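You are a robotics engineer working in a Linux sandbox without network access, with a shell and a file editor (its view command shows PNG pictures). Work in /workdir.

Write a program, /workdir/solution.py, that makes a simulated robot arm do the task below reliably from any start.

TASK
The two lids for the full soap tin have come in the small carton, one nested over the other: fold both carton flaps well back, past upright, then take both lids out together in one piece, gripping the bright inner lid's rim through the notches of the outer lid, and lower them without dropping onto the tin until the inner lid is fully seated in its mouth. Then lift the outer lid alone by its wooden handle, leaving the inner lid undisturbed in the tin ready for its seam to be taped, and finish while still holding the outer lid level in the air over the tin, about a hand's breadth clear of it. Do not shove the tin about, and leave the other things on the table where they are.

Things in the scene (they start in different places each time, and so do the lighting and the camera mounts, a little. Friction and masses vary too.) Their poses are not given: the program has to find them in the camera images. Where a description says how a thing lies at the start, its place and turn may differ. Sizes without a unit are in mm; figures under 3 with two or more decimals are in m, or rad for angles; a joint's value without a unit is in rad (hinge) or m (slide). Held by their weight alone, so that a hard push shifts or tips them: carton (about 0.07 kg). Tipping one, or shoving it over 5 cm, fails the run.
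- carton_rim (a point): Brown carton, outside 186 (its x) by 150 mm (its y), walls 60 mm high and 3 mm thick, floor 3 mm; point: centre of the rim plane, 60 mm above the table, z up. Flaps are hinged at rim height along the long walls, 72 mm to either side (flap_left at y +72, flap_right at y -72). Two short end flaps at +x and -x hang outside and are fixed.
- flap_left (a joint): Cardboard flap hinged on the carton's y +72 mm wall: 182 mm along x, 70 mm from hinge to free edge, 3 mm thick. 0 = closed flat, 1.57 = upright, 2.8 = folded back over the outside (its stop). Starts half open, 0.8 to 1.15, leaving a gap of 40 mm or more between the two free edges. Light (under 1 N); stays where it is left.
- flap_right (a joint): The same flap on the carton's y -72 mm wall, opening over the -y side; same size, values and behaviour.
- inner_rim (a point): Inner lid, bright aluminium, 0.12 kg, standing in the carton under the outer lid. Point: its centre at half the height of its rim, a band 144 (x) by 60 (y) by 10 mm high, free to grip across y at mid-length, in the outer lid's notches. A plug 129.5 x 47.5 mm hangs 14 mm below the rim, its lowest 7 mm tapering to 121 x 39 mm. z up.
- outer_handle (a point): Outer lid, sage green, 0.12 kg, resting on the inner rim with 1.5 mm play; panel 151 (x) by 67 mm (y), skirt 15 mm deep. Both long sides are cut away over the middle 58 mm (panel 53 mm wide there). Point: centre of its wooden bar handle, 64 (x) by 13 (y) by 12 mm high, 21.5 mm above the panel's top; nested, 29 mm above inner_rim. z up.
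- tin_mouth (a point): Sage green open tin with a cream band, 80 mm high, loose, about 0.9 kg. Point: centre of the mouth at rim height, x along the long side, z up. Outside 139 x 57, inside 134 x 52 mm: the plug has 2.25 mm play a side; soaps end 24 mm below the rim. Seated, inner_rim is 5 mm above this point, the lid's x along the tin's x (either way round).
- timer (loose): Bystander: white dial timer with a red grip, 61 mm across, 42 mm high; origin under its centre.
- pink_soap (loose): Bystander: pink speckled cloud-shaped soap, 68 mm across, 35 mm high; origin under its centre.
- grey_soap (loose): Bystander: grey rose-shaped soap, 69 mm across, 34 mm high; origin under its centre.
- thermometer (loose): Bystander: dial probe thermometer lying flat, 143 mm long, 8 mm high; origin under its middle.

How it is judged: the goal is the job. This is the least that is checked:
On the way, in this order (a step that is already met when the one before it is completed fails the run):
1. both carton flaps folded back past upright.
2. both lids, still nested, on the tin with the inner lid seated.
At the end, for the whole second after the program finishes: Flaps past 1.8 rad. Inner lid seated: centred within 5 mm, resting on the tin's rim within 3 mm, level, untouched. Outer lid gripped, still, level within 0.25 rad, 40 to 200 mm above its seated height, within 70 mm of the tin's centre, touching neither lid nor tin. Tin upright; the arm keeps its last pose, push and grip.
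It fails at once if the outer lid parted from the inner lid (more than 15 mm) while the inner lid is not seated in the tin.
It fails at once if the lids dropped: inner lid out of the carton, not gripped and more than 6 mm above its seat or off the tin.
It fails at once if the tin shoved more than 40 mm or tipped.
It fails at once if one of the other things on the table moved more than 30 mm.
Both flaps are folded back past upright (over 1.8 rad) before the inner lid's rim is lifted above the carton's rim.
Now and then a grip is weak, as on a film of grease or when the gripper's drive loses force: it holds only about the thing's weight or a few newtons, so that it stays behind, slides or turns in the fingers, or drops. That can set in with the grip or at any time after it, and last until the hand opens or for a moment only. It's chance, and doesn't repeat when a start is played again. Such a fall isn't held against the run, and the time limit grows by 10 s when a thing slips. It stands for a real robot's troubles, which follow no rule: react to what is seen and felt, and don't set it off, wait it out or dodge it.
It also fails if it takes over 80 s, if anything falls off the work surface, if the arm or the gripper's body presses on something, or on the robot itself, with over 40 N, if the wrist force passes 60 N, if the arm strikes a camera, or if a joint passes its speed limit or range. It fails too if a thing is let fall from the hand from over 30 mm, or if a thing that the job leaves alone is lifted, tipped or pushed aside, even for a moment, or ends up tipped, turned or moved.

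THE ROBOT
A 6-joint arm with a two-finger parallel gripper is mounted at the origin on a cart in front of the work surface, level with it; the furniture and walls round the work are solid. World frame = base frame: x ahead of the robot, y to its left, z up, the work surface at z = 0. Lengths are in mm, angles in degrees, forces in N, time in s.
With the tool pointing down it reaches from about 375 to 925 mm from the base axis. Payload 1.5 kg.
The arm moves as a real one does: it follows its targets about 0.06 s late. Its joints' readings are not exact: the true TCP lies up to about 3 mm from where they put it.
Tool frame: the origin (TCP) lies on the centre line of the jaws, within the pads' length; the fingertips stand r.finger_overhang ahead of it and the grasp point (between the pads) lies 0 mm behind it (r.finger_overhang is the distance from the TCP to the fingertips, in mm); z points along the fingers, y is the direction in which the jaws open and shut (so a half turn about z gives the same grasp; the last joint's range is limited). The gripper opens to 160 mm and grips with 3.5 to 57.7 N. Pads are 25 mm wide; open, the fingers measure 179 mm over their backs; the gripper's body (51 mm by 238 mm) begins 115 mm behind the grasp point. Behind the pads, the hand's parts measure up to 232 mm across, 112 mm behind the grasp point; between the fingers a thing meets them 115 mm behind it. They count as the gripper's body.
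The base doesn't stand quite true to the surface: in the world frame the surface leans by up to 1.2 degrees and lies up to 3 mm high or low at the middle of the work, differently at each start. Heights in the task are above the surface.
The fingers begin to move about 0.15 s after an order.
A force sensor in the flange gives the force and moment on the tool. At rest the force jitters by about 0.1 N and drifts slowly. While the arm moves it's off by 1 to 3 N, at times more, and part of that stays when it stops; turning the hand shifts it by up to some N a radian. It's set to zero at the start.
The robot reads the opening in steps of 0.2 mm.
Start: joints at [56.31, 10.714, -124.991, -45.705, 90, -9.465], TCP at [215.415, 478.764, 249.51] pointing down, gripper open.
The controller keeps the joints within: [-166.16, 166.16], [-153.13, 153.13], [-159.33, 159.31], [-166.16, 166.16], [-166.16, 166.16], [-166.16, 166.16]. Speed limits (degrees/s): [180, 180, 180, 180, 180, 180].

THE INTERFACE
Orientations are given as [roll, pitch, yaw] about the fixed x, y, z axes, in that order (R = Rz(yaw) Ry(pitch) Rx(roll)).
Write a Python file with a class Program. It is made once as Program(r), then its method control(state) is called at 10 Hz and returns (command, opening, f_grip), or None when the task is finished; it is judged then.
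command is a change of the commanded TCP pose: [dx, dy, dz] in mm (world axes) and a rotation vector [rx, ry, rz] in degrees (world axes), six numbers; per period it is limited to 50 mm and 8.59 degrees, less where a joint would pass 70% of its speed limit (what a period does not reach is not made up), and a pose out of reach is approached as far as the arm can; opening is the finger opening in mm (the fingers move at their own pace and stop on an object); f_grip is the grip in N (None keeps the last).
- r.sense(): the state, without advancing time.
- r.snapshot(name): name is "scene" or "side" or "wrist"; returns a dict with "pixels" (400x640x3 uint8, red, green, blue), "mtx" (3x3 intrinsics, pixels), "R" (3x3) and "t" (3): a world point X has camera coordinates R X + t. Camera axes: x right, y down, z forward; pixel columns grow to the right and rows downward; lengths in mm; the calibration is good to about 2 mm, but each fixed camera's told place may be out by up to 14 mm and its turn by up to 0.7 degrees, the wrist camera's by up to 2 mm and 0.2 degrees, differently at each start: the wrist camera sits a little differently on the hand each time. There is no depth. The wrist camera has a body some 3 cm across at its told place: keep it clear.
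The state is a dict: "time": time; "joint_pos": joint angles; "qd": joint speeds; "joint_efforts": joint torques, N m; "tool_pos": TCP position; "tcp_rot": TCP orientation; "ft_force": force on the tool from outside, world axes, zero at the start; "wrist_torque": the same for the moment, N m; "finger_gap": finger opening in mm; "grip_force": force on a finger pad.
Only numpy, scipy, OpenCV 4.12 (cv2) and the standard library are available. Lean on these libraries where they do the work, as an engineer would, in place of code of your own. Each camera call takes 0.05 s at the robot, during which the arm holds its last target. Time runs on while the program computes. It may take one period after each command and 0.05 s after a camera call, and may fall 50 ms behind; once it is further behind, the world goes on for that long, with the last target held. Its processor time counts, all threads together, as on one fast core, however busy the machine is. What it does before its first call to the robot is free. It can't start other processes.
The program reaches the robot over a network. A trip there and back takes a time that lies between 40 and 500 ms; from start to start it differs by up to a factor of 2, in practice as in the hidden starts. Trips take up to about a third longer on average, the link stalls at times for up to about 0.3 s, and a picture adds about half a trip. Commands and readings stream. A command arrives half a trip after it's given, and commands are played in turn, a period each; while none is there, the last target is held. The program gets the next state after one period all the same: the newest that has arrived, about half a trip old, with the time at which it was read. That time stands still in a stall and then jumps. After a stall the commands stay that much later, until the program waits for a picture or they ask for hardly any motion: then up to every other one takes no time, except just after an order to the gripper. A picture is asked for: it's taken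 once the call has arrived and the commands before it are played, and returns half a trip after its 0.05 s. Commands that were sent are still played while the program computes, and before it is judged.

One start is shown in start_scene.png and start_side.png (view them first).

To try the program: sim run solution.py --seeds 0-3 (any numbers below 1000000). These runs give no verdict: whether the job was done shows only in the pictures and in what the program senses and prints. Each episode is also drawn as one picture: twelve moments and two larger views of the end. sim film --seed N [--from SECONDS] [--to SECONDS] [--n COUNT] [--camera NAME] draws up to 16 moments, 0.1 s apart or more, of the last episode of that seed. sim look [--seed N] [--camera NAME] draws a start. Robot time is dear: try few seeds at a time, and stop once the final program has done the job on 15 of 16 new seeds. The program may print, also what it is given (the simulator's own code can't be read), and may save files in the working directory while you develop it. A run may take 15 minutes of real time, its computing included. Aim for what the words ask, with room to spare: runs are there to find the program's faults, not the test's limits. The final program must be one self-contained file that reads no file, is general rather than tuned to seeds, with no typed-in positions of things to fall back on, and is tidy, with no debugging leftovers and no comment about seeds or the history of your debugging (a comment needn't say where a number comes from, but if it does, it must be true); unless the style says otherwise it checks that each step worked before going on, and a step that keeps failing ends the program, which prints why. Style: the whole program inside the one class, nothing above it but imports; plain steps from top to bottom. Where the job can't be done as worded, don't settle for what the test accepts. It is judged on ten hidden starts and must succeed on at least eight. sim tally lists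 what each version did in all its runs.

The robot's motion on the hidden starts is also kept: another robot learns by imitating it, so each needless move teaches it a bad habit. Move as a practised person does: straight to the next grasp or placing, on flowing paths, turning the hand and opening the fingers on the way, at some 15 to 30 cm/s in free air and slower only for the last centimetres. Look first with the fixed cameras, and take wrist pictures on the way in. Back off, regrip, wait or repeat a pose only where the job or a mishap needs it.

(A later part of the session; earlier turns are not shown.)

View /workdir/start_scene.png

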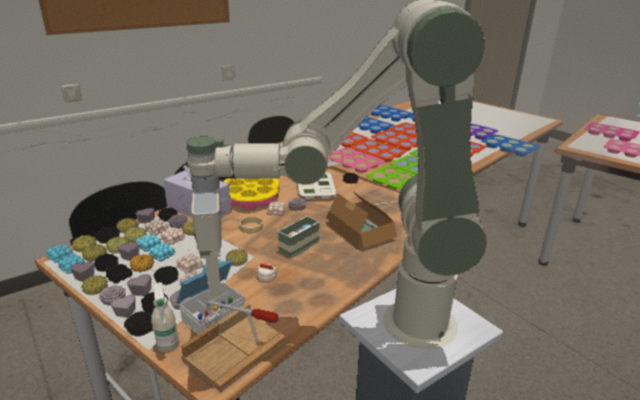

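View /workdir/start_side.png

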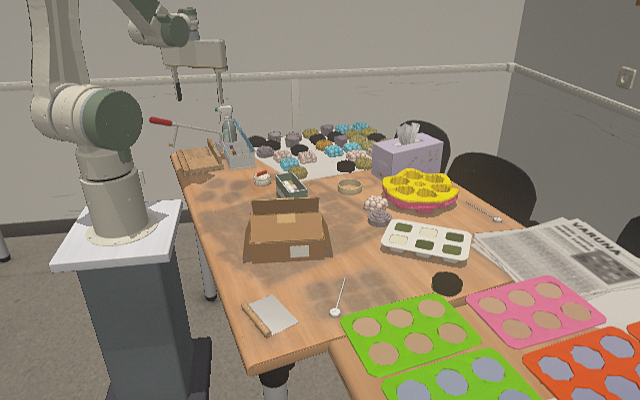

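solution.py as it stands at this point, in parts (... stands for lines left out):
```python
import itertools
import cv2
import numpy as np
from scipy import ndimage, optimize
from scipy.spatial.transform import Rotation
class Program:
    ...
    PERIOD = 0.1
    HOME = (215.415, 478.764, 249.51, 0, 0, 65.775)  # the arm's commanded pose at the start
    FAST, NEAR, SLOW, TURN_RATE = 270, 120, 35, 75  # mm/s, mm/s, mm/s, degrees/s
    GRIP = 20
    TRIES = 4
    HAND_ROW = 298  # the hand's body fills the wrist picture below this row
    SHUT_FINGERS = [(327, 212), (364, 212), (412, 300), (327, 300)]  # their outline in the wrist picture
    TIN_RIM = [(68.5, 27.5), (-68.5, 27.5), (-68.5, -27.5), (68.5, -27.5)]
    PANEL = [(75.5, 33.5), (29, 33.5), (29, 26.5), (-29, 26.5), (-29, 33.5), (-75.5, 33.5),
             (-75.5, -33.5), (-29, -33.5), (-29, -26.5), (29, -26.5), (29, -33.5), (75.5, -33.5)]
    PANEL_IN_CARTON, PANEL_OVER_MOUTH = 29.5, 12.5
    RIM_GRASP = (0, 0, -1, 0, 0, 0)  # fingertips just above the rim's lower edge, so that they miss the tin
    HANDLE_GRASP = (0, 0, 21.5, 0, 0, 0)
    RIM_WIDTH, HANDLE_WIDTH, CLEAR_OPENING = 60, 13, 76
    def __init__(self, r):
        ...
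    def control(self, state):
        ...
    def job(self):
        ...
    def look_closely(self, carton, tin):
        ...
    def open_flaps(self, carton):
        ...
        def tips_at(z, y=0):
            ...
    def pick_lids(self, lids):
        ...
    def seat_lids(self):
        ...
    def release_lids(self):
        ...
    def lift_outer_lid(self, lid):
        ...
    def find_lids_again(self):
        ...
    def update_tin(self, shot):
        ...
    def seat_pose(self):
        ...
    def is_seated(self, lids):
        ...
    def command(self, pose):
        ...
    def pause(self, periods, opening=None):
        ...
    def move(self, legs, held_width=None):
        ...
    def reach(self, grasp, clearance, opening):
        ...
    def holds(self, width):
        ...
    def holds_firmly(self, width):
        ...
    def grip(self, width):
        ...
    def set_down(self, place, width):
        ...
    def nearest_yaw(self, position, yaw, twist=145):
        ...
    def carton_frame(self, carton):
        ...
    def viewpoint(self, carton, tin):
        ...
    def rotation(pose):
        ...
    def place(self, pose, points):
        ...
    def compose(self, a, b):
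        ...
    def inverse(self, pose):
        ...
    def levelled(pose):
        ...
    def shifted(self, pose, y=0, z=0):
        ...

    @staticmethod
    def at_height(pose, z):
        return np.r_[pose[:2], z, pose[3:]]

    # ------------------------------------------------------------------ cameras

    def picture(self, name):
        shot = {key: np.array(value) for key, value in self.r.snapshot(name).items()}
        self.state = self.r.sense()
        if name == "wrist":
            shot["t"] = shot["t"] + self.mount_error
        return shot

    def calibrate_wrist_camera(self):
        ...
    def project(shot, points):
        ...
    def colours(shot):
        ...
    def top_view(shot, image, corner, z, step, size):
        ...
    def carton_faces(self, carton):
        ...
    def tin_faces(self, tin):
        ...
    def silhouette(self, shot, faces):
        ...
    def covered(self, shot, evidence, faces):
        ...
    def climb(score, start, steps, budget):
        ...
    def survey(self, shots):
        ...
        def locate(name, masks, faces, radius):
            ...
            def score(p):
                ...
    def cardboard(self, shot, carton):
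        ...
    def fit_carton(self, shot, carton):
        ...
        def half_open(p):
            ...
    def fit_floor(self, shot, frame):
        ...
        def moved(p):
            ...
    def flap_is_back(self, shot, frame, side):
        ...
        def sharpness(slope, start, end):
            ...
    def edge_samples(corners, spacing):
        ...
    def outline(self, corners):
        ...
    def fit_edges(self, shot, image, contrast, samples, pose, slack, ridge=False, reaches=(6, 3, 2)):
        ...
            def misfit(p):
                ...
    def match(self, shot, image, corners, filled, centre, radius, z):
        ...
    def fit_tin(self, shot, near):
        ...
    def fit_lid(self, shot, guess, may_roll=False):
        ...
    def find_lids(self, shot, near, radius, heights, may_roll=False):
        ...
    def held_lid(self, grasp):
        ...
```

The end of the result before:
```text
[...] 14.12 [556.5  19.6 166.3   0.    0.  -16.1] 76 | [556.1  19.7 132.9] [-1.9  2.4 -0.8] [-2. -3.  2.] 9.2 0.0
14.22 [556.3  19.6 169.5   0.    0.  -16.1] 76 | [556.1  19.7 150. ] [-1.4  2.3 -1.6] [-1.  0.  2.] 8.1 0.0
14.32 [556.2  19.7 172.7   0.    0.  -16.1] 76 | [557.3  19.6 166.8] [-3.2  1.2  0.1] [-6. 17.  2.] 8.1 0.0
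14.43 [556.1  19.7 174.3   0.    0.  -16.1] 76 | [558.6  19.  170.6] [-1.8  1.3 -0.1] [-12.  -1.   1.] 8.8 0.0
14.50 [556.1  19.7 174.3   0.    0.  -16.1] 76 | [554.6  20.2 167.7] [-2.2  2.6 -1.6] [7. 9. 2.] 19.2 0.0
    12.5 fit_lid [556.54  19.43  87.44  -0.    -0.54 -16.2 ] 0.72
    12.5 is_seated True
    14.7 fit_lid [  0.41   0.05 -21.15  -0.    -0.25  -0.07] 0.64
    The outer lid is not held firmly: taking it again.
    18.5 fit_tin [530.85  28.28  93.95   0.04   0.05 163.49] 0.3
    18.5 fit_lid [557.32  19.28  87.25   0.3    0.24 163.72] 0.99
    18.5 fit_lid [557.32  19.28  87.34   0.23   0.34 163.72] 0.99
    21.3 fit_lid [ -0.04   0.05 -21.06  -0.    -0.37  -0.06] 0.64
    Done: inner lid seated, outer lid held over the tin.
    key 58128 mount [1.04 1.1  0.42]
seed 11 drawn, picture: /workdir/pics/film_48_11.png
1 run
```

```bash
cd /workdir; cat solution.py; awk 'length>120' solution.py; python3 -m pyflakes solution.py 2>&1 | head -3
```

```text
import itertools

import cv2
import numpy as np
from scipy import ndimage, optimize
from scipy.spatial.transform import Rotation


class Program:
    """Opens the carton, seats the nested lids on the tin and lifts the outer lid off.

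    A pose is [x, y, z, roll, pitch, yaw] in mm and degrees. The hand's pose has zero roll and
    pitch when it points down, the lids' origin is the top of the outer panel, and the tin's is
    its mouth. The carton is [x, y, yaw, left flap angle, right flap angle], flaps in rad.
    """

    PERIOD = 0.1
    HOME = (215.415, 478.764, 249.51, 0, 0, 65.775)  # the arm's commanded pose at the start
    FAST, NEAR, SLOW, TURN_RATE = 270, 120, 35, 75  # mm/s, mm/s, mm/s, degrees/s
    GRIP = 20
    TRIES = 4
    HAND_ROW = 298  # the hand's body fills the wrist picture below this row
    SHUT_FINGERS = [(327, 212), (364, 212), (412, 300), (327, 300)]  # their outline in the wrist picture

    TIN_RIM = [(68.5, 27.5), (-68.5, 27.5), (-68.5, -27.5), (68.5, -27.5)]
    PANEL = [(75.5, 33.5), (29, 33.5), (29, 26.5), (-29, 26.5), (-29, 33.5), (-75.5, 33.5),
             (-75.5, -33.5), (-29, -33.5), (-29, -26.5), (29, -26.5), (29, -33.5), (75.5, -33.5)]
    PANEL_IN_CARTON, PANEL_OVER_MOUTH = 29.5, 12.5
    RIM_GRASP = (0, 0, -1, 0, 0, 0)  # fingertips just above the rim's lower edge, so that they miss the tin
    HANDLE_GRASP = (0, 0, 21.5, 0, 0, 0)
    RIM_WIDTH, HANDLE_WIDTH, CLEAR_OPENING = 60, 13, 76

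    def __init__(self, r):
        self.r = r
        self.target = np.array(self.HOME, float)
        self.opening = 160
        self.state = None
        self.mount_error = np.zeros(3)
        self.hand_camera = None
        self.tin = None
        self.steps = self.job()

    def control(self, state):
        self.state = state
        try:
            return next(self.steps, None)
        except RuntimeError as reason:
            print("Stopped:", reason)
            return None

    # ------------------------------------------------------------------ the job

    def job(self):
        # 1. Find the carton and the tin roughly with the fixed cameras.
        carton, tin = self.survey([self.picture("side"), self.picture("scene")])
        self.calibrate_wrist_camera()

        # 2. Measure both with the wrist camera on the way in.
        carton, self.tin = yield from self.look_closely(carton, tin)

        # 3. Fold both flaps back.
        lids = yield from self.open_flaps(carton)

        # 4. Take the nested lids by the inner rim and seat them on the tin.
        for _ in range(self.TRIES):
            if (yield from self.pick_lids(lids)) and (yield from self.seat_lids()):
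                lids = yield from self.release_lids()
            else:
                lids = yield from self.find_lids_again()
            if self.is_seated(lids):
                break
            print("The lids are not seated: taking them again.")
        else:
            raise RuntimeError("the lids could not be seated on the tin")

        # 5. Lift the outer lid by its handle and hold it over the tin.
        for _ in range(self.TRIES):
            if (yield from self.lift_outer_lid(lids)):
                print("Done: inner lid seated, outer lid held over the tin.")
                return
            print("The outer lid is not held firmly: taking it again.")
            lids = yield from self.find_lids_again()
        raise RuntimeError("the outer lid could not be held")

    def look_closely(self, carton, tin):
        for _ in range(self.TRIES):
            yield from self.move([(self.viewpoint(carton, tin), self.FAST, 0)])
            yield from self.pause(1)
            shot = self.picture("wrist")
            new_carton, carton_fit = self.fit_carton(shot, carton)
            new_tin, tin_fit = self.fit_tin(shot, tin)
            if carton_fit > 0.4 and tin_fit > 0.7:
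                return new_carton, new_tin
            carton = new_carton if carton_fit > 0.2 else carton
            tin = new_tin if tin_fit > 0.4 else tin
        raise RuntimeError("the wrist camera cannot make out the carton and the tin")

    def open_flaps(self, carton):
        """Spreads the fingers between the flaps. Returns the pose of the lids this uncovers."""
        frame = self.carton_frame(carton)
        gap_centre = 35 * (np.cos(carton[4]) - np.cos(carton[3])) * np.cos(np.radians(frame[5] - carton[2]))

        def tips_at(z, y=0):
            return self.shifted(frame, y, z + self.r.finger_overhang)

        # The fingers rise as they first part: the edge of a low flap jams on a finger that stays put.
        legs = [(tips_at(155, gap_centre), self.FAST, 0), (tips_at(100, gap_centre), 1.5 * self.NEAR),
                (tips_at(71), self.NEAR), (tips_at(69), 20, 160), (tips_at(98), 100), (tips_at(82), 50)]
        for _ in range(self.TRIES):
            yield from self.move(legs)
            yield from self.pause(1)
            yield from self.pause(3, self.CLEAR_OPENING)
            shot = self.picture("wrist")
            lids = self.find_lids(shot, frame[:2], 60, [self.PANEL_IN_CARTON])
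            if lids is None:
                raise RuntimeError("the lids cannot be seen in the carton")
            frame = self.fit_floor(shot, self.at_height(frame, lids[2] - self.PANEL_IN_CARTON))
            if self.flap_is_back(shot, frame, 1) and self.flap_is_back(shot, frame, -1):
                return lids
            print("A flap is not folded back far enough: spreading again.")
            legs = [(tips_at(90), self.NEAR, 160), (tips_at(78), 25)]
        raise RuntimeError("the flaps do not stay folded back")

    def pick_lids(self, lids):
        """Grips the inner rim and carries the lids to just over the tin. False if they slip."""
        grasp = self.compose(self.levelled(lids), self.RIM_GRASP)
        yield from self.reach(grasp, 45, self.CLEAR_OPENING)
        if not (yield from self.grip(self.RIM_WIDTH)):
            return False
        place = self.compose(self.seat_pose(), self.RIM_GRASP)
        height = max(grasp[2] + 40, self.tin[2] + 72)  # clears the flaps and the tin
        return (yield from self.move([(self.shifted(grasp, z=12), 2 * self.SLOW),
                                      (self.at_height(grasp, height), self.FAST),
                                      (self.at_height(place, height), self.FAST),
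                                      (self.shifted(place, z=32), 1.5 * self.NEAR)], self.RIM_WIDTH))

    def seat_lids(self):
        """Lowers the held lids into the tin's mouth. False if they slip."""
        for _ in range(self.TRIES):
            # The pads fix the lids sideways, but they may have slid or pitched between them.
            held = self.levelled(self.held_lid(self.RIM_GRASP) * (1, 0, 1, 0, 1, 0))
            place = self.compose(self.seat_pose(), self.inverse(held))
            rest = yield from self.set_down(place, self.RIM_WIDTH)
            if rest is None:
                return False
            if -6 < rest < 4:
                return True

            print("The lids do not come to rest in the mouth: measuring the tin again.")
            over = self.at_height(place, place[2] + 65)
            aside = max((self.shifted(over, y=y) for y in (-120, 120)), key=lambda p: np.hypot(*p[:2]))
            if not (yield from self.move([(over, self.NEAR), (aside, self.FAST)], self.RIM_WIDTH)):
                return False
            self.update_tin(self.picture("wrist"))
            place = self.compose(self.seat_pose(), self.inverse(held))
            if not (yield from self.move([(self.at_height(place, over[2]), self.FAST),
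                                          (self.at_height(place, place[2] + 32), self.NEAR)], self.RIM_WIDTH)):
                return False
        raise RuntimeError("the inner lid does not go into the tin's mouth")

    def release_lids(self):
        """Lets go and returns where the lids are then seen."""
        yield from self.pause(3, self.RIM_WIDTH + 10)
        lids, fit = self.fit_lid(self.picture("wrist"), self.seat_pose())
        return lids if fit > 0.4 else (yield from self.find_lids_again())

    def lift_outer_lid(self, lid):
        """Lifts the outer lid a hand's breadth. False, with the lid out of the air, if the grip fails."""
        grasp = self.compose(self.levelled(lid), self.HANDLE_GRASP)
        if self.target[2] < grasp[2]:
            yield from self.move([(self.shifted(grasp, z=-12), self.NEAR), (grasp, self.NEAR, 24)])
        else:
            yield from self.reach(grasp, 25, 40)
        if not (yield from self.grip(self.HANDLE_WIDTH)):
            return False

        above = self.shifted(self.compose(self.seat_pose(), self.HANDLE_GRASP), z=105)
        above[5] = grasp[5]
        legs = [(self.shifted(grasp, z=16), 2 * self.SLOW), (self.at_height(grasp, above[2]), 1.5 * self.NEAR),
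                (above, self.FAST)]
        if not (yield from self.move(legs, self.HANDLE_WIDTH)):
            return False
        held = self.held_lid(self.HANDLE_GRASP)
        if abs(held[2] + self.HANDLE_GRASP[2]) < 4 and abs(held[4]) < 7 and self.holds_firmly(self.HANDLE_WIDTH):
            return True

        place = self.compose(self.levelled(lid), self.inverse(self.levelled(held * (1, 0, 1, 0, 1, 0))))
        legs = [(self.at_height(place, above[2]), self.FAST), (self.shifted(place, z=25), self.NEAR)]
        if self.holds(self.HANDLE_WIDTH) and (yield from self.move(legs, self.HANDLE_WIDTH)):
            yield from self.set_down(place, self.HANDLE_WIDTH)
        return False

    def find_lids_again(self):
        """After a slip: opens the hand, rises and looks for the lids around the place where it happened."""
        near = np.array(self.state["tool_pos"][:2])
        yield from self.pause(2 if self.state["finger_gap"] > self.opening + 2 else 0, self.CLEAR_OPENING)
        heights = [self.tin[2] - 80 + self.PANEL_IN_CARTON, self.tin[2] + self.PANEL_OVER_MOUTH]
        for rise in (100, 220):
            view = np.array([*near, max(self.tin[2] + rise, self.target[2]), 0, 0, self.target[5]])
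            yield from self.move([(self.at_height(self.target, min(view[2], self.target[2] + 40)), self.FAST),
                                  (view, self.FAST)])
            yield from self.pause(1)
            shot = self.picture("wrist")
            self.update_tin(shot)
            lids = self.find_lids(shot, near, 100 + rise, heights, may_roll=True)
            if lids is not None:
                return lids
        raise RuntimeError("the lid slipped and cannot be found the right way up")

    def update_tin(self, shot):
        tin, fit = self.fit_tin(shot, self.tin)
        if fit > 0.8 and abs(tin[2] - self.tin[2]) < 3:
            self.tin = tin

    def seat_pose(self):
        """The lids' pose when seated, the way round that is nearer the hand's."""
        return np.r_[self.tin[:2], self.tin[2] + self.PANEL_OVER_MOUTH, 0, 0, self.nearest_yaw(self.tin, self.tin[5])]

    def is_seated(self, lids):
        offset = lids - self.seat_pose()
        return np.hypot(*offset[:2]) < 12 and abs(offset[2]) < 4.5 and not self.levelled(lids)[3:5].any()

    # ------------------------------------------------------------------ motion

    def command(self, pose):
        turn = (self.rotation(pose) * self.rotation(self.target).inv()).as_rotvec(degrees=True)
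        change = np.r_[pose[:3] - self.target[:3], turn]
        self.target = np.array(pose, float)
        return change.tolist(), float(self.opening), self.GRIP

    def pause(self, periods, opening=None):
        self.opening = self.opening if opening is None else opening
        for _ in range(periods):
            yield self.command(self.target)

    def move(self, legs, held_width=None):
        """Flows through legs of (pose, speed[, opening]); stops with False if the load is lost."""
        poses = np.array([self.target] + [leg[0] for leg in legs])
        poses[:, 5] = np.unwrap(poses[:, 5], period=360)
        spans = np.diff(poses, axis=0)
        durations = np.maximum(np.linalg.norm(spans[:, :3], axis=1) / [leg[1] for leg in legs],
                               np.linalg.norm(spans[:, 3:], axis=1) / self.TURN_RATE)
        times = np.r_[0, np.cumsum(durations + 1e-6)]

        # Averaging the timed polyline over a short window rounds its corners and ramps its speed.
        window = np.array([1, 2, 2, 1]) / 6
        ticks = np.arange(1, np.ceil(times[-1] / self.PERIOD) + len(window))
        clock = (ticks[:, None] - np.arange(len(window))) * self.PERIOD
        table = np.column_stack([poses, times])
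        for *pose, time in np.column_stack([np.interp(clock, times, column) @ window for column in table.T]):
            leg = legs[min(np.searchsorted(times[1:], time), len(legs) - 1)]
            self.opening = leg[2] if len(leg) > 2 else self.opening
            yield self.command(np.array(pose))
            if held_width and not self.holds(held_width):
                return False
        return True

    def reach(self, grasp, clearance, opening):
        """Comes down on a grasp along the fingers, unless a fallen lid lies where they cannot get at it."""
        tips = [(x, y * (opening / 2 + 5), -self.r.finger_overhang) for x in (-12.5, 12.5) for y in (-1, 1)]
        x, y, z = self.place(self.inverse(self.tin), self.place(grasp, tips)).T
        if np.hypot(*grasp[3:5]) > 25 or np.any((abs(x) < 75) & (abs(y) < 35) & (z < -10)):
            raise RuntimeError("the lid has fallen too steeply, or too close to the tin, to be gripped")
        yield from self.move([(self.shifted(grasp, z=clearance), self.FAST, opening),
                              (self.shifted(grasp, z=10), self.NEAR), (grasp, 2 * self.SLOW)])

    def holds(self, width):
        return abs(self.state["finger_gap"] - width) < 3

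    def holds_firmly(self, width):
        return self.holds(width) and self.state["grip_force"] > 0.9 * self.GRIP

    def grip(self, width):
        """Closes to a little under the width, so that a thing that slips out is not caught elsewhere."""
        weak = 0
        for _ in range(20):
            yield from self.pause(1, width - 5)
            if self.holds_firmly(width):
                return True
            weak += self.state["finger_gap"] < width + 1
            if weak > 5:
                break
        return False

    def set_down(self, place, width):
        """Lowers the load until the wrist feels it resting.

        Returns how far above the place that was, or None if the load is lost.
        """
        free = self.state["ft_force"][2]
        approach = self.move([(self.shifted(place, z=17), 2 * self.SLOW), (self.shifted(place, z=0.5), self.SLOW)])
        creep = (self.command(self.at_height(place, place[2] - depth)) for depth in np.arange(0, 10, 0.5))
        for command in itertools.chain(approach, creep):
            yield command
            if not self.holds(width):
                return None
            height = self.state["tool_pos"][2]
            if self.state["ft_force"][2] - free > (5 if height < place[2] + 2.5 else 12):
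< truncated lines 299-378 >
...8.3), (-11.5, s * y, 40)] for s in (1, -1))
        samples = np.vstack([self.edge_samples(left[::-1], 1), self.edge_samples(right, 1)])
        darkness = -shot["pixels"].mean(2)
        pads, fit = self.fit_edges(shot, darkness, 3, samples, np.zeros(6), (2, 2, 2, 0.01, 0.01, 0.01))
        if fit > 0.6 and np.abs(pads[:3]).max() < 4:
            self.mount_error = shot["R"] @ pads[:3]
        self.hand_camera = dict(shot, t=shot["t"] + self.mount_error)

    @staticmethod
    def project(shot, points):
        q = (points @ shot["R"].T + shot["t"]) @ shot["mtx"].T
        return q[..., :2] / q[..., 2:]

    @staticmethod
    def colours(shot):
        """Warmth and greenness, which shadows hardly change, and log brightness."""
        red, green, blue = cv2.split(np.log(cv2.GaussianBlur(shot["pixels"].astype(np.float32), (0, 0), 0.8) + 2))
        return red - blue, green - (red + blue) / 2, green

    @staticmethod
    def top_view(shot, image, corner, z, step, size):
        """The image resampled onto a world grid at height z."""
        plane = np.array([[step, 0, corner[0]], [0, step, corner[1]], [0, 0, z], [0, 0, 1]])
        homography = shot["mtx"] @ np.column_stack([shot["R"], shot["t"]]) @ plane
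        return cv2.warpPerspective(image.astype(np.float32), homography, size,
                                   flags=cv2.INTER_LINEAR | cv2.WARP_INVERSE_MAP)

    # ------------------------------------------------------------------ fitting silhouettes

    def carton_faces(self, carton):
        faces = []
        for s, angle in ((1, carton[3]), (-1, carton[4])):
            edge, top = s * (72 - 70 * np.cos(angle)), 61 + 70 * np.sin(angle)
            faces += [[(91, s * 72, 61), (-91, s * 72, 61), (-91, edge, top), (91, edge, top)],
                      [(93, s * 75, 0), (-93, s * 75, 0), (-93, s * 75, 60), (93, s * 75, 60)],
                      [(s * 92, 75, 0), (s * 92, -75, 0), (s * 92, -75, 60), (s * 92, 75, 60)],
                      [(s * 93, 72, 60), (s * 93, -72, 60), (s * 114, -72, 23), (s * 114, 72, 23)]]
        return self.place([*carton[:2], 0, 0, 0, carton[2]], faces)

    def tin_faces(self, tin):
        faces = [[(*a, 0), (*b, 0), (*b, 80), (*a, 80)] for a, b in zip(self.TIN_RIM, np.roll(self.TIN_RIM, 1, 0))]
        return self.place([*tin[:2], 0, 0, 0, tin[2]], faces)

    def silhouette(self, shot, faces):
        mask = np.zeros(shot["pixels"].shape[:2], np.uint8)
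        for quad in np.round(self.project(shot, faces) * 16).astype(np.int32):
            cv2.fillConvexPoly(mask, quad, 1, cv2.LINE_8, 4)
        return mask

    def covered(self, shot, evidence, faces):
        """Sum of the evidence inside the faces' silhouette."""
        mask = self.silhouette(shot, faces)
        return cv2.mean(evidence, mask)[0] * cv2.countNonZero(mask)

    @staticmethod
    def climb(score, start, steps, budget):
        simplex = np.vstack([start, start + np.diag(steps)])
        return optimize.minimize(lambda p: -score(p), start, method="Nelder-Mead",
                                 options={"initial_simplex": simplex, "maxfev": budget}).x

    def survey(self, shots):
        """Rough poses of the carton and the tin, from their colours against the table's."""
        step, corner, size = 8, (300, -500), (70, 125)
        x, y = np.meshgrid(corner[0] + step * np.arange(size[0]), corner[1] + step * np.arange(size[1]))
        in_reach = (np.hypot(x, y) > 375) & (np.hypot(x, y) < 925)
        browns, greens = [], []
        for shot in shots:
            channels = self.colours(shot)
            table = [self.top_view(shot, c, corner, 0, step, size)[in_reach] for c in channels]
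            wood = (table[0] > 0.25) & (table[0] < 1) & (abs(table[1]) < 0.1)
            warm, green, light = (c - np.median(t[wood]) for c, t in zip(channels, table))
            warm, green = (c / np.median(table[0][wood]) for c in (warm, green))  # independent of the contrast
            brown = np.minimum(warm, 0.3) + 5 * np.minimum(green, 0.1) - 1.1 * np.maximum(light, -0.4)
            browns.append(np.clip(4 * (brown - 0.38), 0, 1) * (warm > -0.1) * (warm < 0.8) * (green < 0.3))
            sage = (green > 0.09) & (warm < -0.4) & (warm > -1.5) & (light < 0.15) & (light > -1.8)
            greens.append(cv2.morphologyEx(sage.astype(np.uint8), cv2.MORPH_CLOSE, np.ones((11, 1))))

        def locate(name, masks, faces, radius):
            solid = 0
            for z in (10, 30, 50, 70):
                a, b = (self.top_view(s, m, corner, z, step, size) for s, m in zip(shots, masks))
                solid = solid + (a * b + 0.1 * (a + b)) / 4
            solid = ndimage.gaussian_filter(solid, radius / step) * in_reach
            if solid.max() < 0.1:
                raise RuntimeError(f"the fixed cameras cannot find the {name}")
            evidence = [cv2.GaussianBlur(m.astype(np.float32) - 0.4, (0, 0), 2) for m in masks]

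            def score(p):
                return sum(self.covered(s, e, faces(p)) for s, e in zip(shots, evidence))
            peaks = (solid == ndimage.maximum_filter(solid, 15)) & (solid > 0.75 * solid.max())
            starts = [(*centre, yaw) for centre in zip(x[peaks], y[peaks]) for yaw in (-60, 0, 60)]
            return max((self.climb(score, np.array(start), (25, 25, 20), 50) for start in starts), key=score)

        carton = locate("carton", browns, lambda p: self.carton_faces([*p, 1, 1]), 45)
        return np.r_[carton, 1, 1], locate("tin", greens, self.tin_faces, 25)

    def cardboard(self, shot, carton):
        """Evidence from -1 to 1 that a wrist pixel has the colour found around the carton's place."""
        warm, green, light = self.colours(shot)
        inside = (self.silhouette(shot, self.carton_faces(carton)) > 0) & (warm > 0.3)
        if inside.sum() < 500:
            raise RuntimeError("the carton is not where it was seen")
        warmth = np.percentile(warm[inside], 70)
        typical = inside & (abs(warm - warmth) < 0.03)
        shade = np.clip(np.median(light[typical]) - light, 0, 1)  # colours fade in deep shade
        distance = np.hypot((warm - warmth) / 0.05, np.minimum(green - np.median(green[typical]), 0) / 0.012)
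        evidence = np.clip(2 - distance / (1 + shade), -1, 1).astype(np.float32)
        evidence[self.HAND_ROW:] = 0
        cv2.fillConvexPoly(evidence, np.array(self.SHUT_FINGERS), 0)
        return evidence

    def fit_carton(self, shot, carton):
        evidence = self.cardboard(shot, carton)

        def half_open(p):
            return np.r_[p[:3], np.clip(p[3:], 0.8, 1.15)]
        stages = ((5, (15, 15, 15, 0.1, 0.1)), (1, (5, 5, 3, -0.1, -0.1)), (1, (-3, -3, -2, 0.05, 0.05)))
        fits = []
        for turn in (0, 60, -60):
            pose = carton + (0, 0, turn, 0, 0)
            for blur, steps in stages:
                soft = cv2.GaussianBlur(evidence, (0, 0), blur)
                pose = half_open(self.climb(lambda p: self.covered(shot, soft, self.carton_faces(half_open(p))),
                                            pose, steps, 100))
            fits.append((pose, cv2.mean(evidence, self.silhouette(shot, self.carton_faces(pose)))[0]))
            if fits[-1][1] > 0.75:
                break
        return max(fits, key=lambda fit: fit[1])

    def fit_floor(self, shot, frame):
        """The open carton's frame, from the pale floor and lids between its brown walls."""
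        pale = np.where(self.colours(shot)[0] < 0.3, 1, -1).astype(np.float32)
        pale[self.HAND_ROW:] = 0
        floor = [[(90, 72, 3), (-90, 72, 3), (-90, -72, 3), (90, -72, 3)]]

        def moved(p):
            return frame + (p[0], p[1], 0, 0, 0, p[2])
        return moved(self.climb(lambda p: self.covered(shot, pale, self.place(moved(p), floor)),
                                np.zeros(3), (8, 8, 4), 80))

    def flap_is_back(self, shot, frame, side):
        """Whether the flap's free edge and front edge both show at some angle well past upright."""
        image = cv2.GaussianBlur(np.log(shot["pixels"].astype(np.float32) + 8), (0, 0), 1)
        down, across = (abs(g).max(2) for g in np.gradient(image, axis=(0, 1)))
        across, down = ndimage.maximum_filter(across, (1, 7)), ndimage.maximum_filter(down, (15, 1))

        def sharpness(slope, start, end):
            u, v = self.project(shot, self.place(frame, np.linspace(start, end, 30))).T
            return np.percentile(ndimage.map_coordinates(slope, [v, u], order=1), 20)
        for angle in np.arange(2.0, 2.81, 0.02):
            y, z = side * (72 - 70 * np.cos(angle)), 61 + 70 * np.sin(angle)
            free_edge = sharpness(across, (25, y, z), (85, y, z))
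            front_edge = sharpness(down, (91, side * 75, 63), (91, y, z))
            if min(free_edge, front_edge) > 0.008:
                return True
        return False

    # ------------------------------------------------------------------ fitting edges

    @staticmethod
    def edge_samples(corners, spacing):
        """Pairs of points, 1 mm apart, along a polyline and away from its corners."""
        samples = []
        for a, b in zip(np.array(corners[:-1], float), np.array(corners[1:], float)):
            length = np.linalg.norm(b - a)
            along = (b - a) / length
            samples += [(a + s * along, a + (s + 1) * along) for s in np.arange(3, length - 2.9, spacing)]
        return np.array(samples)

    def outline(self, corners):
        return self.edge_samples([(*c, 0) for c in corners + corners[:1]], 3)

    def fit_edges(self, shot, image, contrast, samples, pose, slack, ridge=False, reaches=(6, 3, 2)):
        """Fits a pose to the image's steps (bright on the left of the edge) or bright ridges.

        Returns the pose and the share of the samples that lie on one.
        """
        prior = pose = np.array(pose, float)
        order = 2 if ridge else 1
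        for reach in reaches:
            ends = self.project(shot, self.place(pose, samples))
            along = ends[:, 1] - ends[:, 0]
            normal = along[:, ::-1] * (-1, 1) / np.linalg.norm(along, axis=1, keepdims=True)
            offsets = np.arange(-reach - 3, reach + 3.1, 0.2)
            scan = ends[:, :1] + offsets[:, None] * normal[:, None]
            profile = ndimage.map_coordinates(image, [scan[..., 1], scan[..., 0]], order=1, cval=np.nan)
            response = np.nan_to_num(-ndimage.gaussian_filter1d(profile, 3.5, order=order))[:, 15:-15] * 5 ** order
            peak = response.argmax(1)
            good = (response.max(1) > contrast) & (peak > 0) & (peak < response.shape[1] - 1)
            found, normal, points = scan[np.arange(len(peak)), peak + 15][good], normal[good], samples[good, 0]

            def misfit(p):
                return ((self.project(shot, self.place(p, points)) - found) * normal).sum(1)

            # The prior is split into small terms so that the robust loss does not discount it.
            pose = optimize.least_squares(lambda p: np.r_[misfit(p), np.repeat((p - prior) / slack / 5, 25)],
                                          pose, loss="cauchy", f_scale=reach / 5, max_nfev=12).x
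        return pose, np.sum(abs(misfit(pose)) < 0.8) / len(samples)

    def match(self, shot, image, corners, filled, centre, radius, z):
        """The level pose at height z where a flat shape, filled or outlined, best covers the image."""
        step, half = 2.5, 35
        cells = int(radius / step) + half
        top = self.top_view(shot, image, np.array(centre[:2]) - cells * step, z, step, (2 * cells + 1,) * 2)
        options = []
        for yaw in range(0, 180, 4):
            shape = self.place([0, 0, 0, 0, 0, yaw], [(*c, 0) for c in corners])[:, :2]
            shape = np.round((shape / step + half) * 16).astype(np.int32)
            template = np.zeros((2 * half + 1,) * 2, np.uint8)
            if filled:
                cv2.fillPoly(template, [shape], 255, cv2.LINE_AA, 4)
            else:
                cv2.polylines(template, [shape], True, 255, 1, cv2.LINE_AA, 4)
            _, score, _, at = cv2.minMaxLoc(cv2.matchTemplate(top, template.astype(np.float32), cv2.TM_CCORR))
            options.append((score, [*(centre[:2] + (np.array(at) + half - cells) * step), z, 0, 0, yaw]))
        return np.array(max(options)[1])

    def fit_tin(self, shot, near):
        """The tin's bare rim is a thin bright line, clearest in the blue channel."""
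        blue = shot["pixels"][..., 2].astype(np.float32)
        ridges = np.minimum(cv2.morphologyEx(blue, cv2.MORPH_TOPHAT, np.ones((5, 5))), 60)
        tin = self.match(shot, cv2.GaussianBlur(ridges, (0, 0), 1.2), self.TIN_RIM, False, near, 80, 80)
        return self.fit_edges(shot, blue, 8, self.outline(self.TIN_RIM), tin, (20, 20, 8, 1, 1, 10), True, (4, 2, 2))

    def fit_lid(self, shot, guess, may_roll=False):
        """Fits the outer lid's green panel, trying tilted starts if the guess itself does not fit.

        Roll shows poorly from above, so it is left free only for a lid that has fallen.
        """
        red, green, blue = cv2.split(cv2.GaussianBlur(shot["pixels"].astype(np.float32), (0, 0), 0.8))
        sage = green - (red + blue) / 2
        sage[self.HAND_ROW:] = np.nan
        fits = []
        for roll, pitch in [(0, 0), (0, 18), (0, -18), (0, 36), (0, -36)] + may_roll * [(25, 0), (-25, 0)]:
            fits.append(self.fit_edges(shot, sage, 1.2, self.outline(self.PANEL),
                                       self.compose(guess, (0, 0, 0, roll, pitch, 0)),
                                       (20, 20, 20, 8 if may_roll else 0.1, 8, 10), reaches=(12, 6, 3, 2)))
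            if fits[-1][1] > 0.55:
                break
        return max(fits, key=lambda fit: fit[1])

    def find_lids(self, shot, near, radius, heights, may_roll=False):
        """The outer lid's pose, at about one of the heights and within the radius, or None."""
        warm, green, _ = self.colours(shot)
        evidence = np.where((green > 0.07) & (abs(warm) < 0.25), 1.0, -0.5)
        evidence[self.HAND_ROW:] = 0
        guesses = [self.match(shot, evidence, self.PANEL, True, near, radius, z) for z in heights]
        lids, fit = max((self.fit_lid(shot, guess, may_roll) for guess in guesses), key=lambda f: f[1])
        u, v = self.project(shot, self.place(lids, [(x, 0, 27) for x in range(-25, 26, 5)])).T
        handle_up = np.median(ndimage.map_coordinates(warm, [v, u], order=1)) > 0.3
        if fit < 0.45 or not handle_up:
            return None
        return self.compose(lids, (0, 0, 0, 0, 0, self.nearest_yaw(lids, lids[5]) - lids[5]))

    def held_lid(self, grasp):
        """The outer lid's pose in the hand's frame: as seen, or as gripped if the picture is unclear."""
        gripped = self.inverse(np.array(grasp, float))
        lid, fit = self.fit_lid(dict(self.hand_camera, pixels=self.picture("wrist")["pixels"]), gripped)
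        return lid if fit > 0.4 else gripped
```

```bash
cd /workdir; python3 - <<'E'
s=open('solution.py').read()
def rep(a,b,n=1):
    global s
    assert s.count(a)==n,a
    s=s.replace(a,b)
rep("(self.shifted(grasp, z=-12), self.NEAR)","(self.shifted(grasp, z=-8), self.NEAR)")
rep("        if self.target[2] < grasp[2]:\n","        if self.target[2] < grasp[2]:  # still beside the rim: rise to the handle, closing once clear of the panel\n")
rep("(68.5, -27.5)]\n","(68.5, -27.5)]  # along the middle of the rim\n")
rep("            brown = np.minimum","\n            # Cardboard is warmer, yellower and darker than the table; the tin is greener and far less warm.\n            brown = np.minimum")
rep("        place = self.compose(self.levelled(lid), self.inverse(","        # The grip is giving way: put the lid back before letting go.\n        place = self.compose(self.levelled(lid), self.inverse(")
rep("    def look_closely(self, carton, tin):\n",'    def look_closely(self, carton, tin):\n        """Moves towards the carton, shutting the fingers, and refines both poses from one wrist picture."""\n')
rep("    def picture(self, name):\n",'    def picture(self, name):\n        """A snapshot, corrected for the wrist camera\'s mount. Also renews the state, as time has passed."""\n')
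rep("    def fit_carton(self, shot, carton):\n",'    def fit_carton(self, shot, carton):\n        """The half-open carton, and the mean evidence for cardboard within its silhouette."""\n')
open('solution.py','w').write(s)
E
awk 'length>120' solution.py; sim run solution.py --seeds 200-207; sim run solution.py --seeds 208-215; sim tally | tail -4
```

```text
seed 200: ran (17.09 s, 0.38 s of it while the program computed)
  peaks (forces smoothed over 0.04 s; joint_speed as a share of its limit): {'wrist_N': 8.18, 'joint_speed': 0.47}
  printed:
    Done: inner lid seated, outer lid held over the tin.
seed 201: ran (15.87 s, 0.34 s of it while the program computed)
  peaks (forces smoothed over 0.04 s; joint_speed as a share of its limit): {'wrist_N': 7.16, 'joint_speed': 0.29}
  printed:
    Done: inner lid seated, outer lid held over the tin.
seed 202: ran (17.15 s, 0.37 s of it while the program computed)
  peaks (forces smoothed over 0.04 s; joint_speed as a share of its limit): {'wrist_N': 9.83, 'joint_speed': 0.27}
  printed:
    Done: inner lid seated, outer lid held over the tin.
seed 203: ran (21.21 s, 0.52 s of it while the program computed)
  peaks (forces smoothed over 0.04 s; joint_speed as a share of its limit): {'wrist_N': 9.43, 'joint_speed': 0.28}
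  printed:
    The lids are not seated: taking them again.
    Done: inner lid seated, outer lid held over the tin.
seed 204: ran (16.59 s, 0.38 s of it while the program computed)
  peaks (forces smoothed over 0.04 s; joint_speed as a share of its limit): {'wrist_N': 10.11, 'joint_speed': 0.27}
  printed:
    Done: inner lid seated, outer lid held over the tin.
seed 205: ran (16.11 s, 0.33 s of it while the program computed)
  peaks (forces smoothed over 0.04 s; joint_speed as a share of its limit): {'wrist_N': 10.24, 'joint_speed': 0.39}
  printed:
    Done: inner lid seated, outer lid held over the tin.
seed 206: ran (17.71 s, 0.38 s of it while the program computed)
  peaks (forces smoothed over 0.04 s; joint_speed as a share of its limit): {'wrist_N': 11.13, 'joint_speed': 0.32}
  printed:
    Done: inner lid seated, outer lid held over the tin.
seed 207: ran (14.88 s, 0.34 s of it while the program computed)
  peaks (forces smoothed over 0.04 s; joint_speed as a share of its limit): {'wrist_N': 9.0, 'joint_speed': 0.3}
  printed:
    Done: inner lid seated, outer lid held over the tin.
seed 200 drawn, picture: /workdir/pics/film_56_200.png
seed 201 drawn, picture: /workdir/pics/film_56_201.png
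seed 202 drawn, picture: /workdir/pics/film_56_202.png
seed 203 drawn, picture: /workdir/pics/film_56_203.png
seed 204 drawn, picture: /workdir/pics/film_56_204.png
seed 205 drawn, picture: /workdir/pics/film_56_205.png
seed 206 drawn, picture: /workdir/pics/film_56_206.png
seed 207 drawn, picture: /workdir/pics/film_56_207.png
8 run
seed 208: ran (17.12 s, 0.35 s of it while the program computed)
  peaks (forces smoothed over 0.04 s; joint_speed as a share of its limit): {'wrist_N': 13.63, 'joint_speed': 0.31}
  printed:
    Done: inner lid seated, outer lid held over the tin.
seed 209: ran (16.68 s, 0.38 s of it while the program computed)
  peaks (forces smoothed over 0.04 s; joint_speed as a share of its limit): {'wrist_N': 6.21, 'joint_speed': 0.51}
  printed:
    Done: inner lid seated, outer lid held over the tin.
seed 210: ran (15.37 s, 0.38 s of it while the program computed)
  peaks (forces smoothed over 0.04 s; joint_speed as a share of its limit): {'wrist_N': 13.07, 'joint_speed': 0.28}
  printed:
    Done: inner lid seated, outer lid held over the tin.
seed 211: ran (16.58 s, 0.47 s of it while the program computed)
  peaks (forces smoothed over 0.04 s; joint_speed as a share of its limit): {'wrist_N': 16.16, 'joint_speed': 0.55}
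  printed:
    Done: inner lid seated, outer lid held over the tin.
seed 212: ran (16.66 s, 0.37 s of it while the program computed)
  peaks (forces smoothed over 0.04 s; joint_speed as a share of its limit): {'wrist_N': 9.26, 'joint_speed': 0.23}
  printed:
    Done: inner lid seated, outer lid held over the tin.
seed 213: ran (19.96 s, 0.78 s of it while the program computed)
  peaks (forces smoothed over 0.04 s; joint_speed as a share of its limit): {'wrist_N': 6.62, 'joint_speed': 0.41}
  printed:
    The outer lid is not held firmly: taking it again.
    Stopped: the lid slipped and cannot be found the right way up
seed 214: ran (16.62 s, 0.38 s of it while the program computed)
  peaks (forces smoothed over 0.04 s; joint_speed as a share of its limit): {'wrist_N': 8.31, 'joint_speed': 0.34}
  printed:
    Done: inner lid seated, outer lid held over the tin.
seed 215: ran (16.65 s, 0.38 s of it while the program computed)
  peaks (forces smoothed over 0.04 s; joint_speed as a share of its limit): {'wrist_N': 11.17, 'joint_speed': 0.41}
  printed:
    Done: inner lid seated, outer lid held over the tin.
seed 208 drawn, picture: /workdir/pics/film_64_208.png
seed 209 drawn, picture: /workdir/pics/film_64_209.png
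seed 210 drawn, picture: /workdir/pics/film_64_210.png
seed 211 drawn, picture: /workdir/pics/film_64_211.png
seed 212 drawn, picture: /workdir/pics/film_64_212.png
seed 213 drawn, picture: /workdir/pics/film_64_213.png
seed 214 drawn, picture: /workdir/pics/film_64_214.png
seed 215 drawn, picture: /workdir/pics/film_64_215.png
8 run
version 9, dev.py: 4 runs, on seeds 10-13; peak wrist force 61 N, highest fall 88 mm, largest shift of a thing to be left alone 5 mm
version 10, dev.py: 4 runs, on seeds 10-13; peak wrist force 25 N, highest fall 1 mm, largest shift of a thing to be left alone 0 mm
version 11, dev.py: 1 runs, on seeds 11; peak wrist force 11 N, highest fall 1 mm, largest shift of a thing to be left alone 0 mm
version 12, solution.py as it stands: 16 runs, on seeds 200-215; peak wrist force 16 N, highest fall 10 mm, largest shift of a thing to be left alone 0 mm
```

```bash
cd /workdir; python3 -c "
import cv2,glob,numpy as np
I=[]
for k in range(200,216):
    im=cv2.imread(glob.glob(f'pics/film_*_{k}.png')[0])[675:,600:]; c=cv2.resize(im[60:340,170:470],None,fx=1.6,fy=1.6,interpolation=cv2.INTER_CUBIC); cv2.putText(c,str(k),(4,20),0,.7,(0,255,255),2); I.append(c)
cv2.imwrite('m.png',np.vstack([np.hstack(I[i:i+4]) for i in range(0,16,4)]))"; cp $(sim film --seed 213 --from 12.5 --to 17 --n 16 --camera wrist | sed 's/picture: //') w.png;  cp $(sim film --seed 203 --from 7 --to 12 --n 12 --camera wrist | sed 's/picture: //') w2.png
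```

View /workdir/m.png

View /workdir/w.png

View /workdir/w2.png

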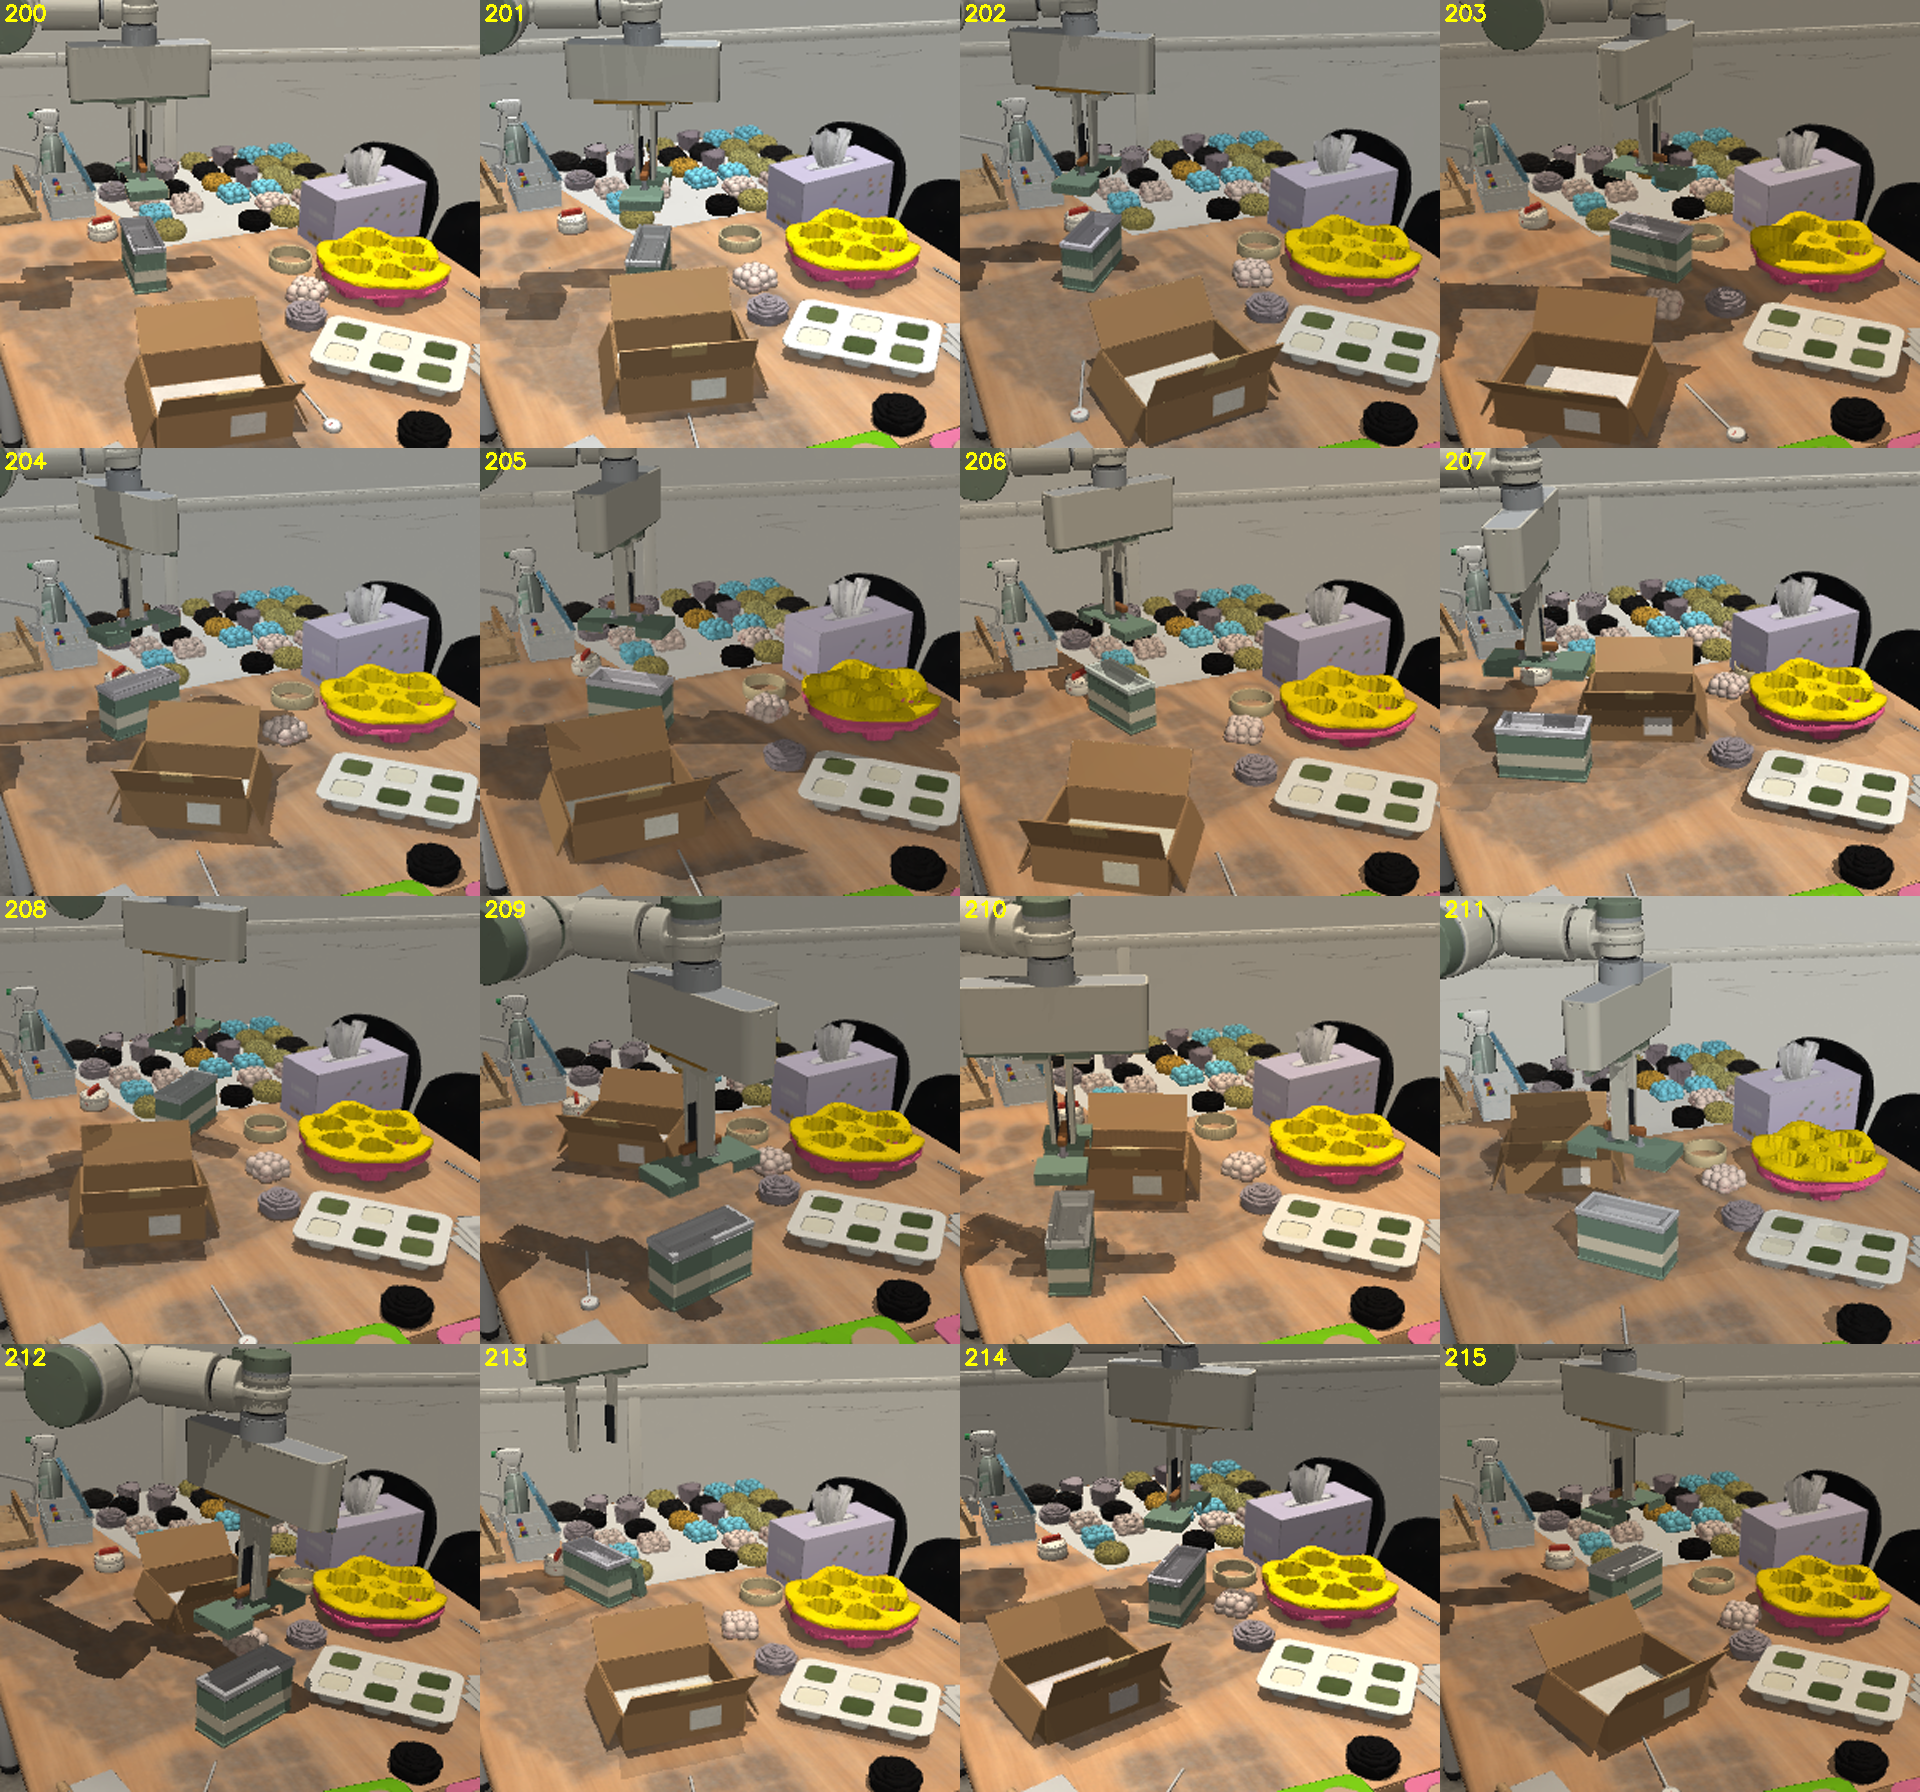

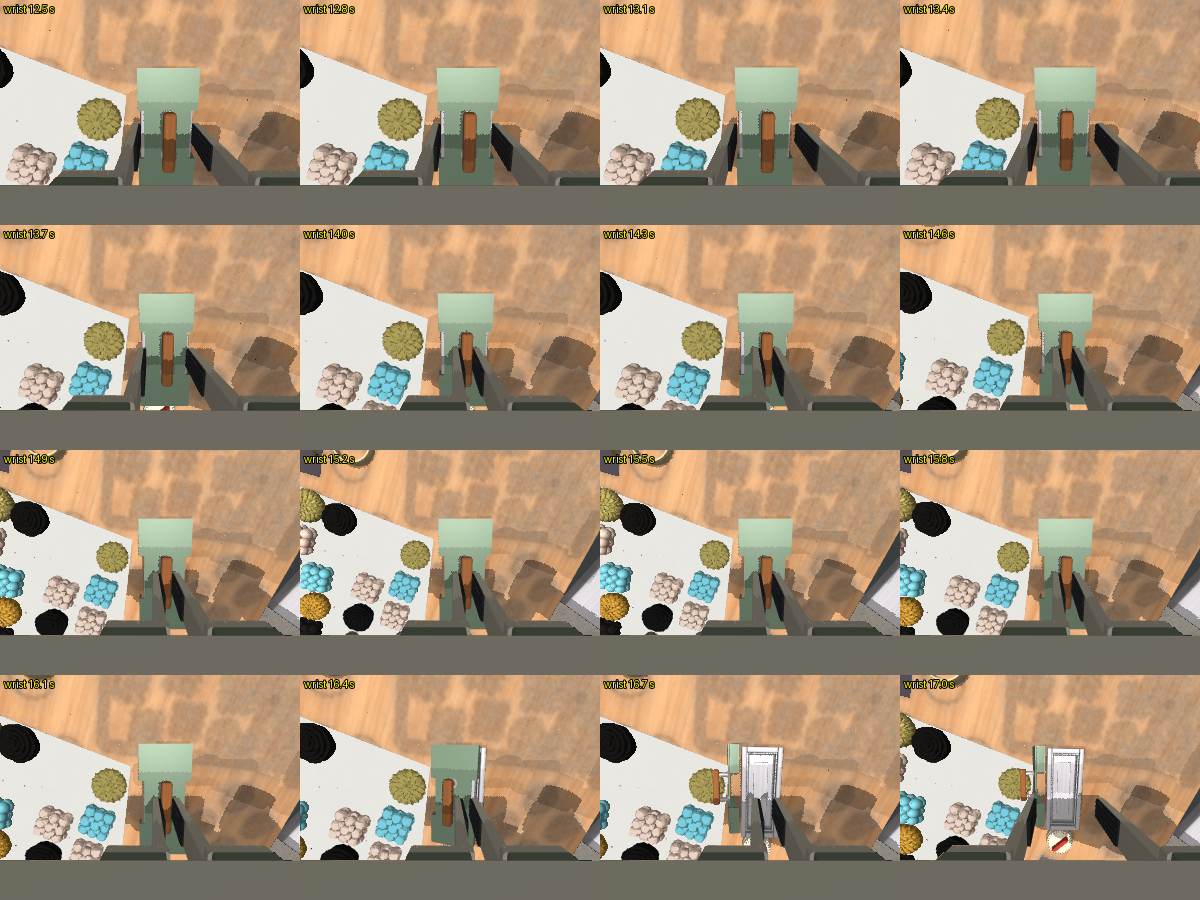

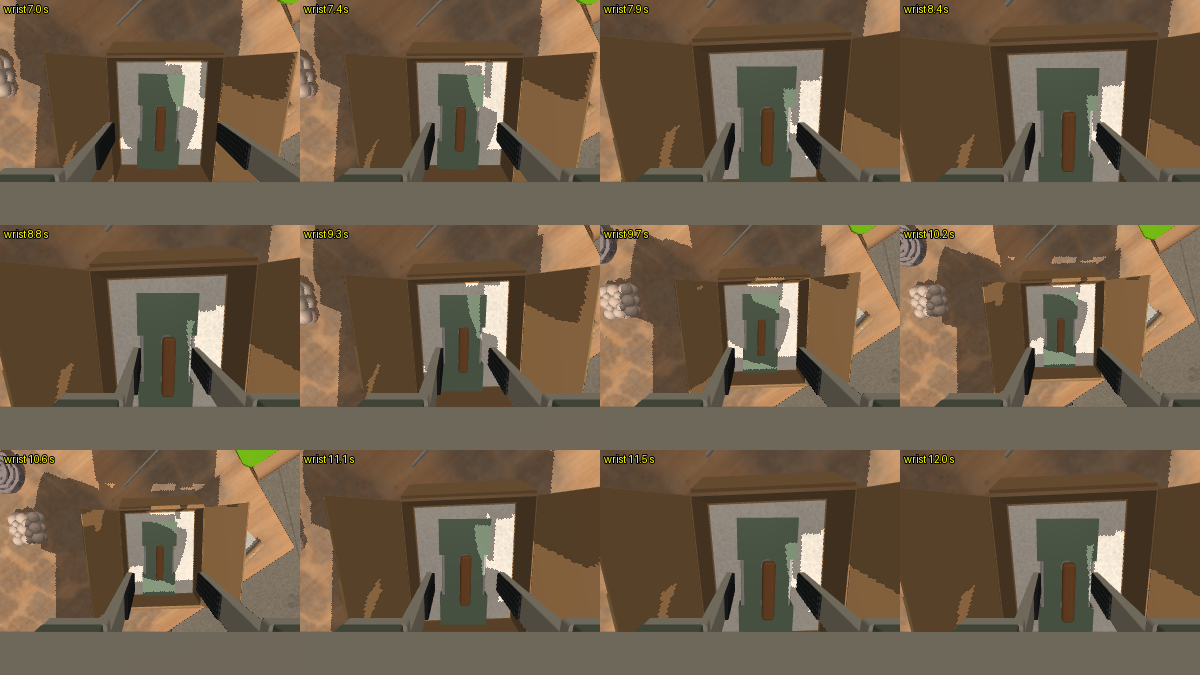

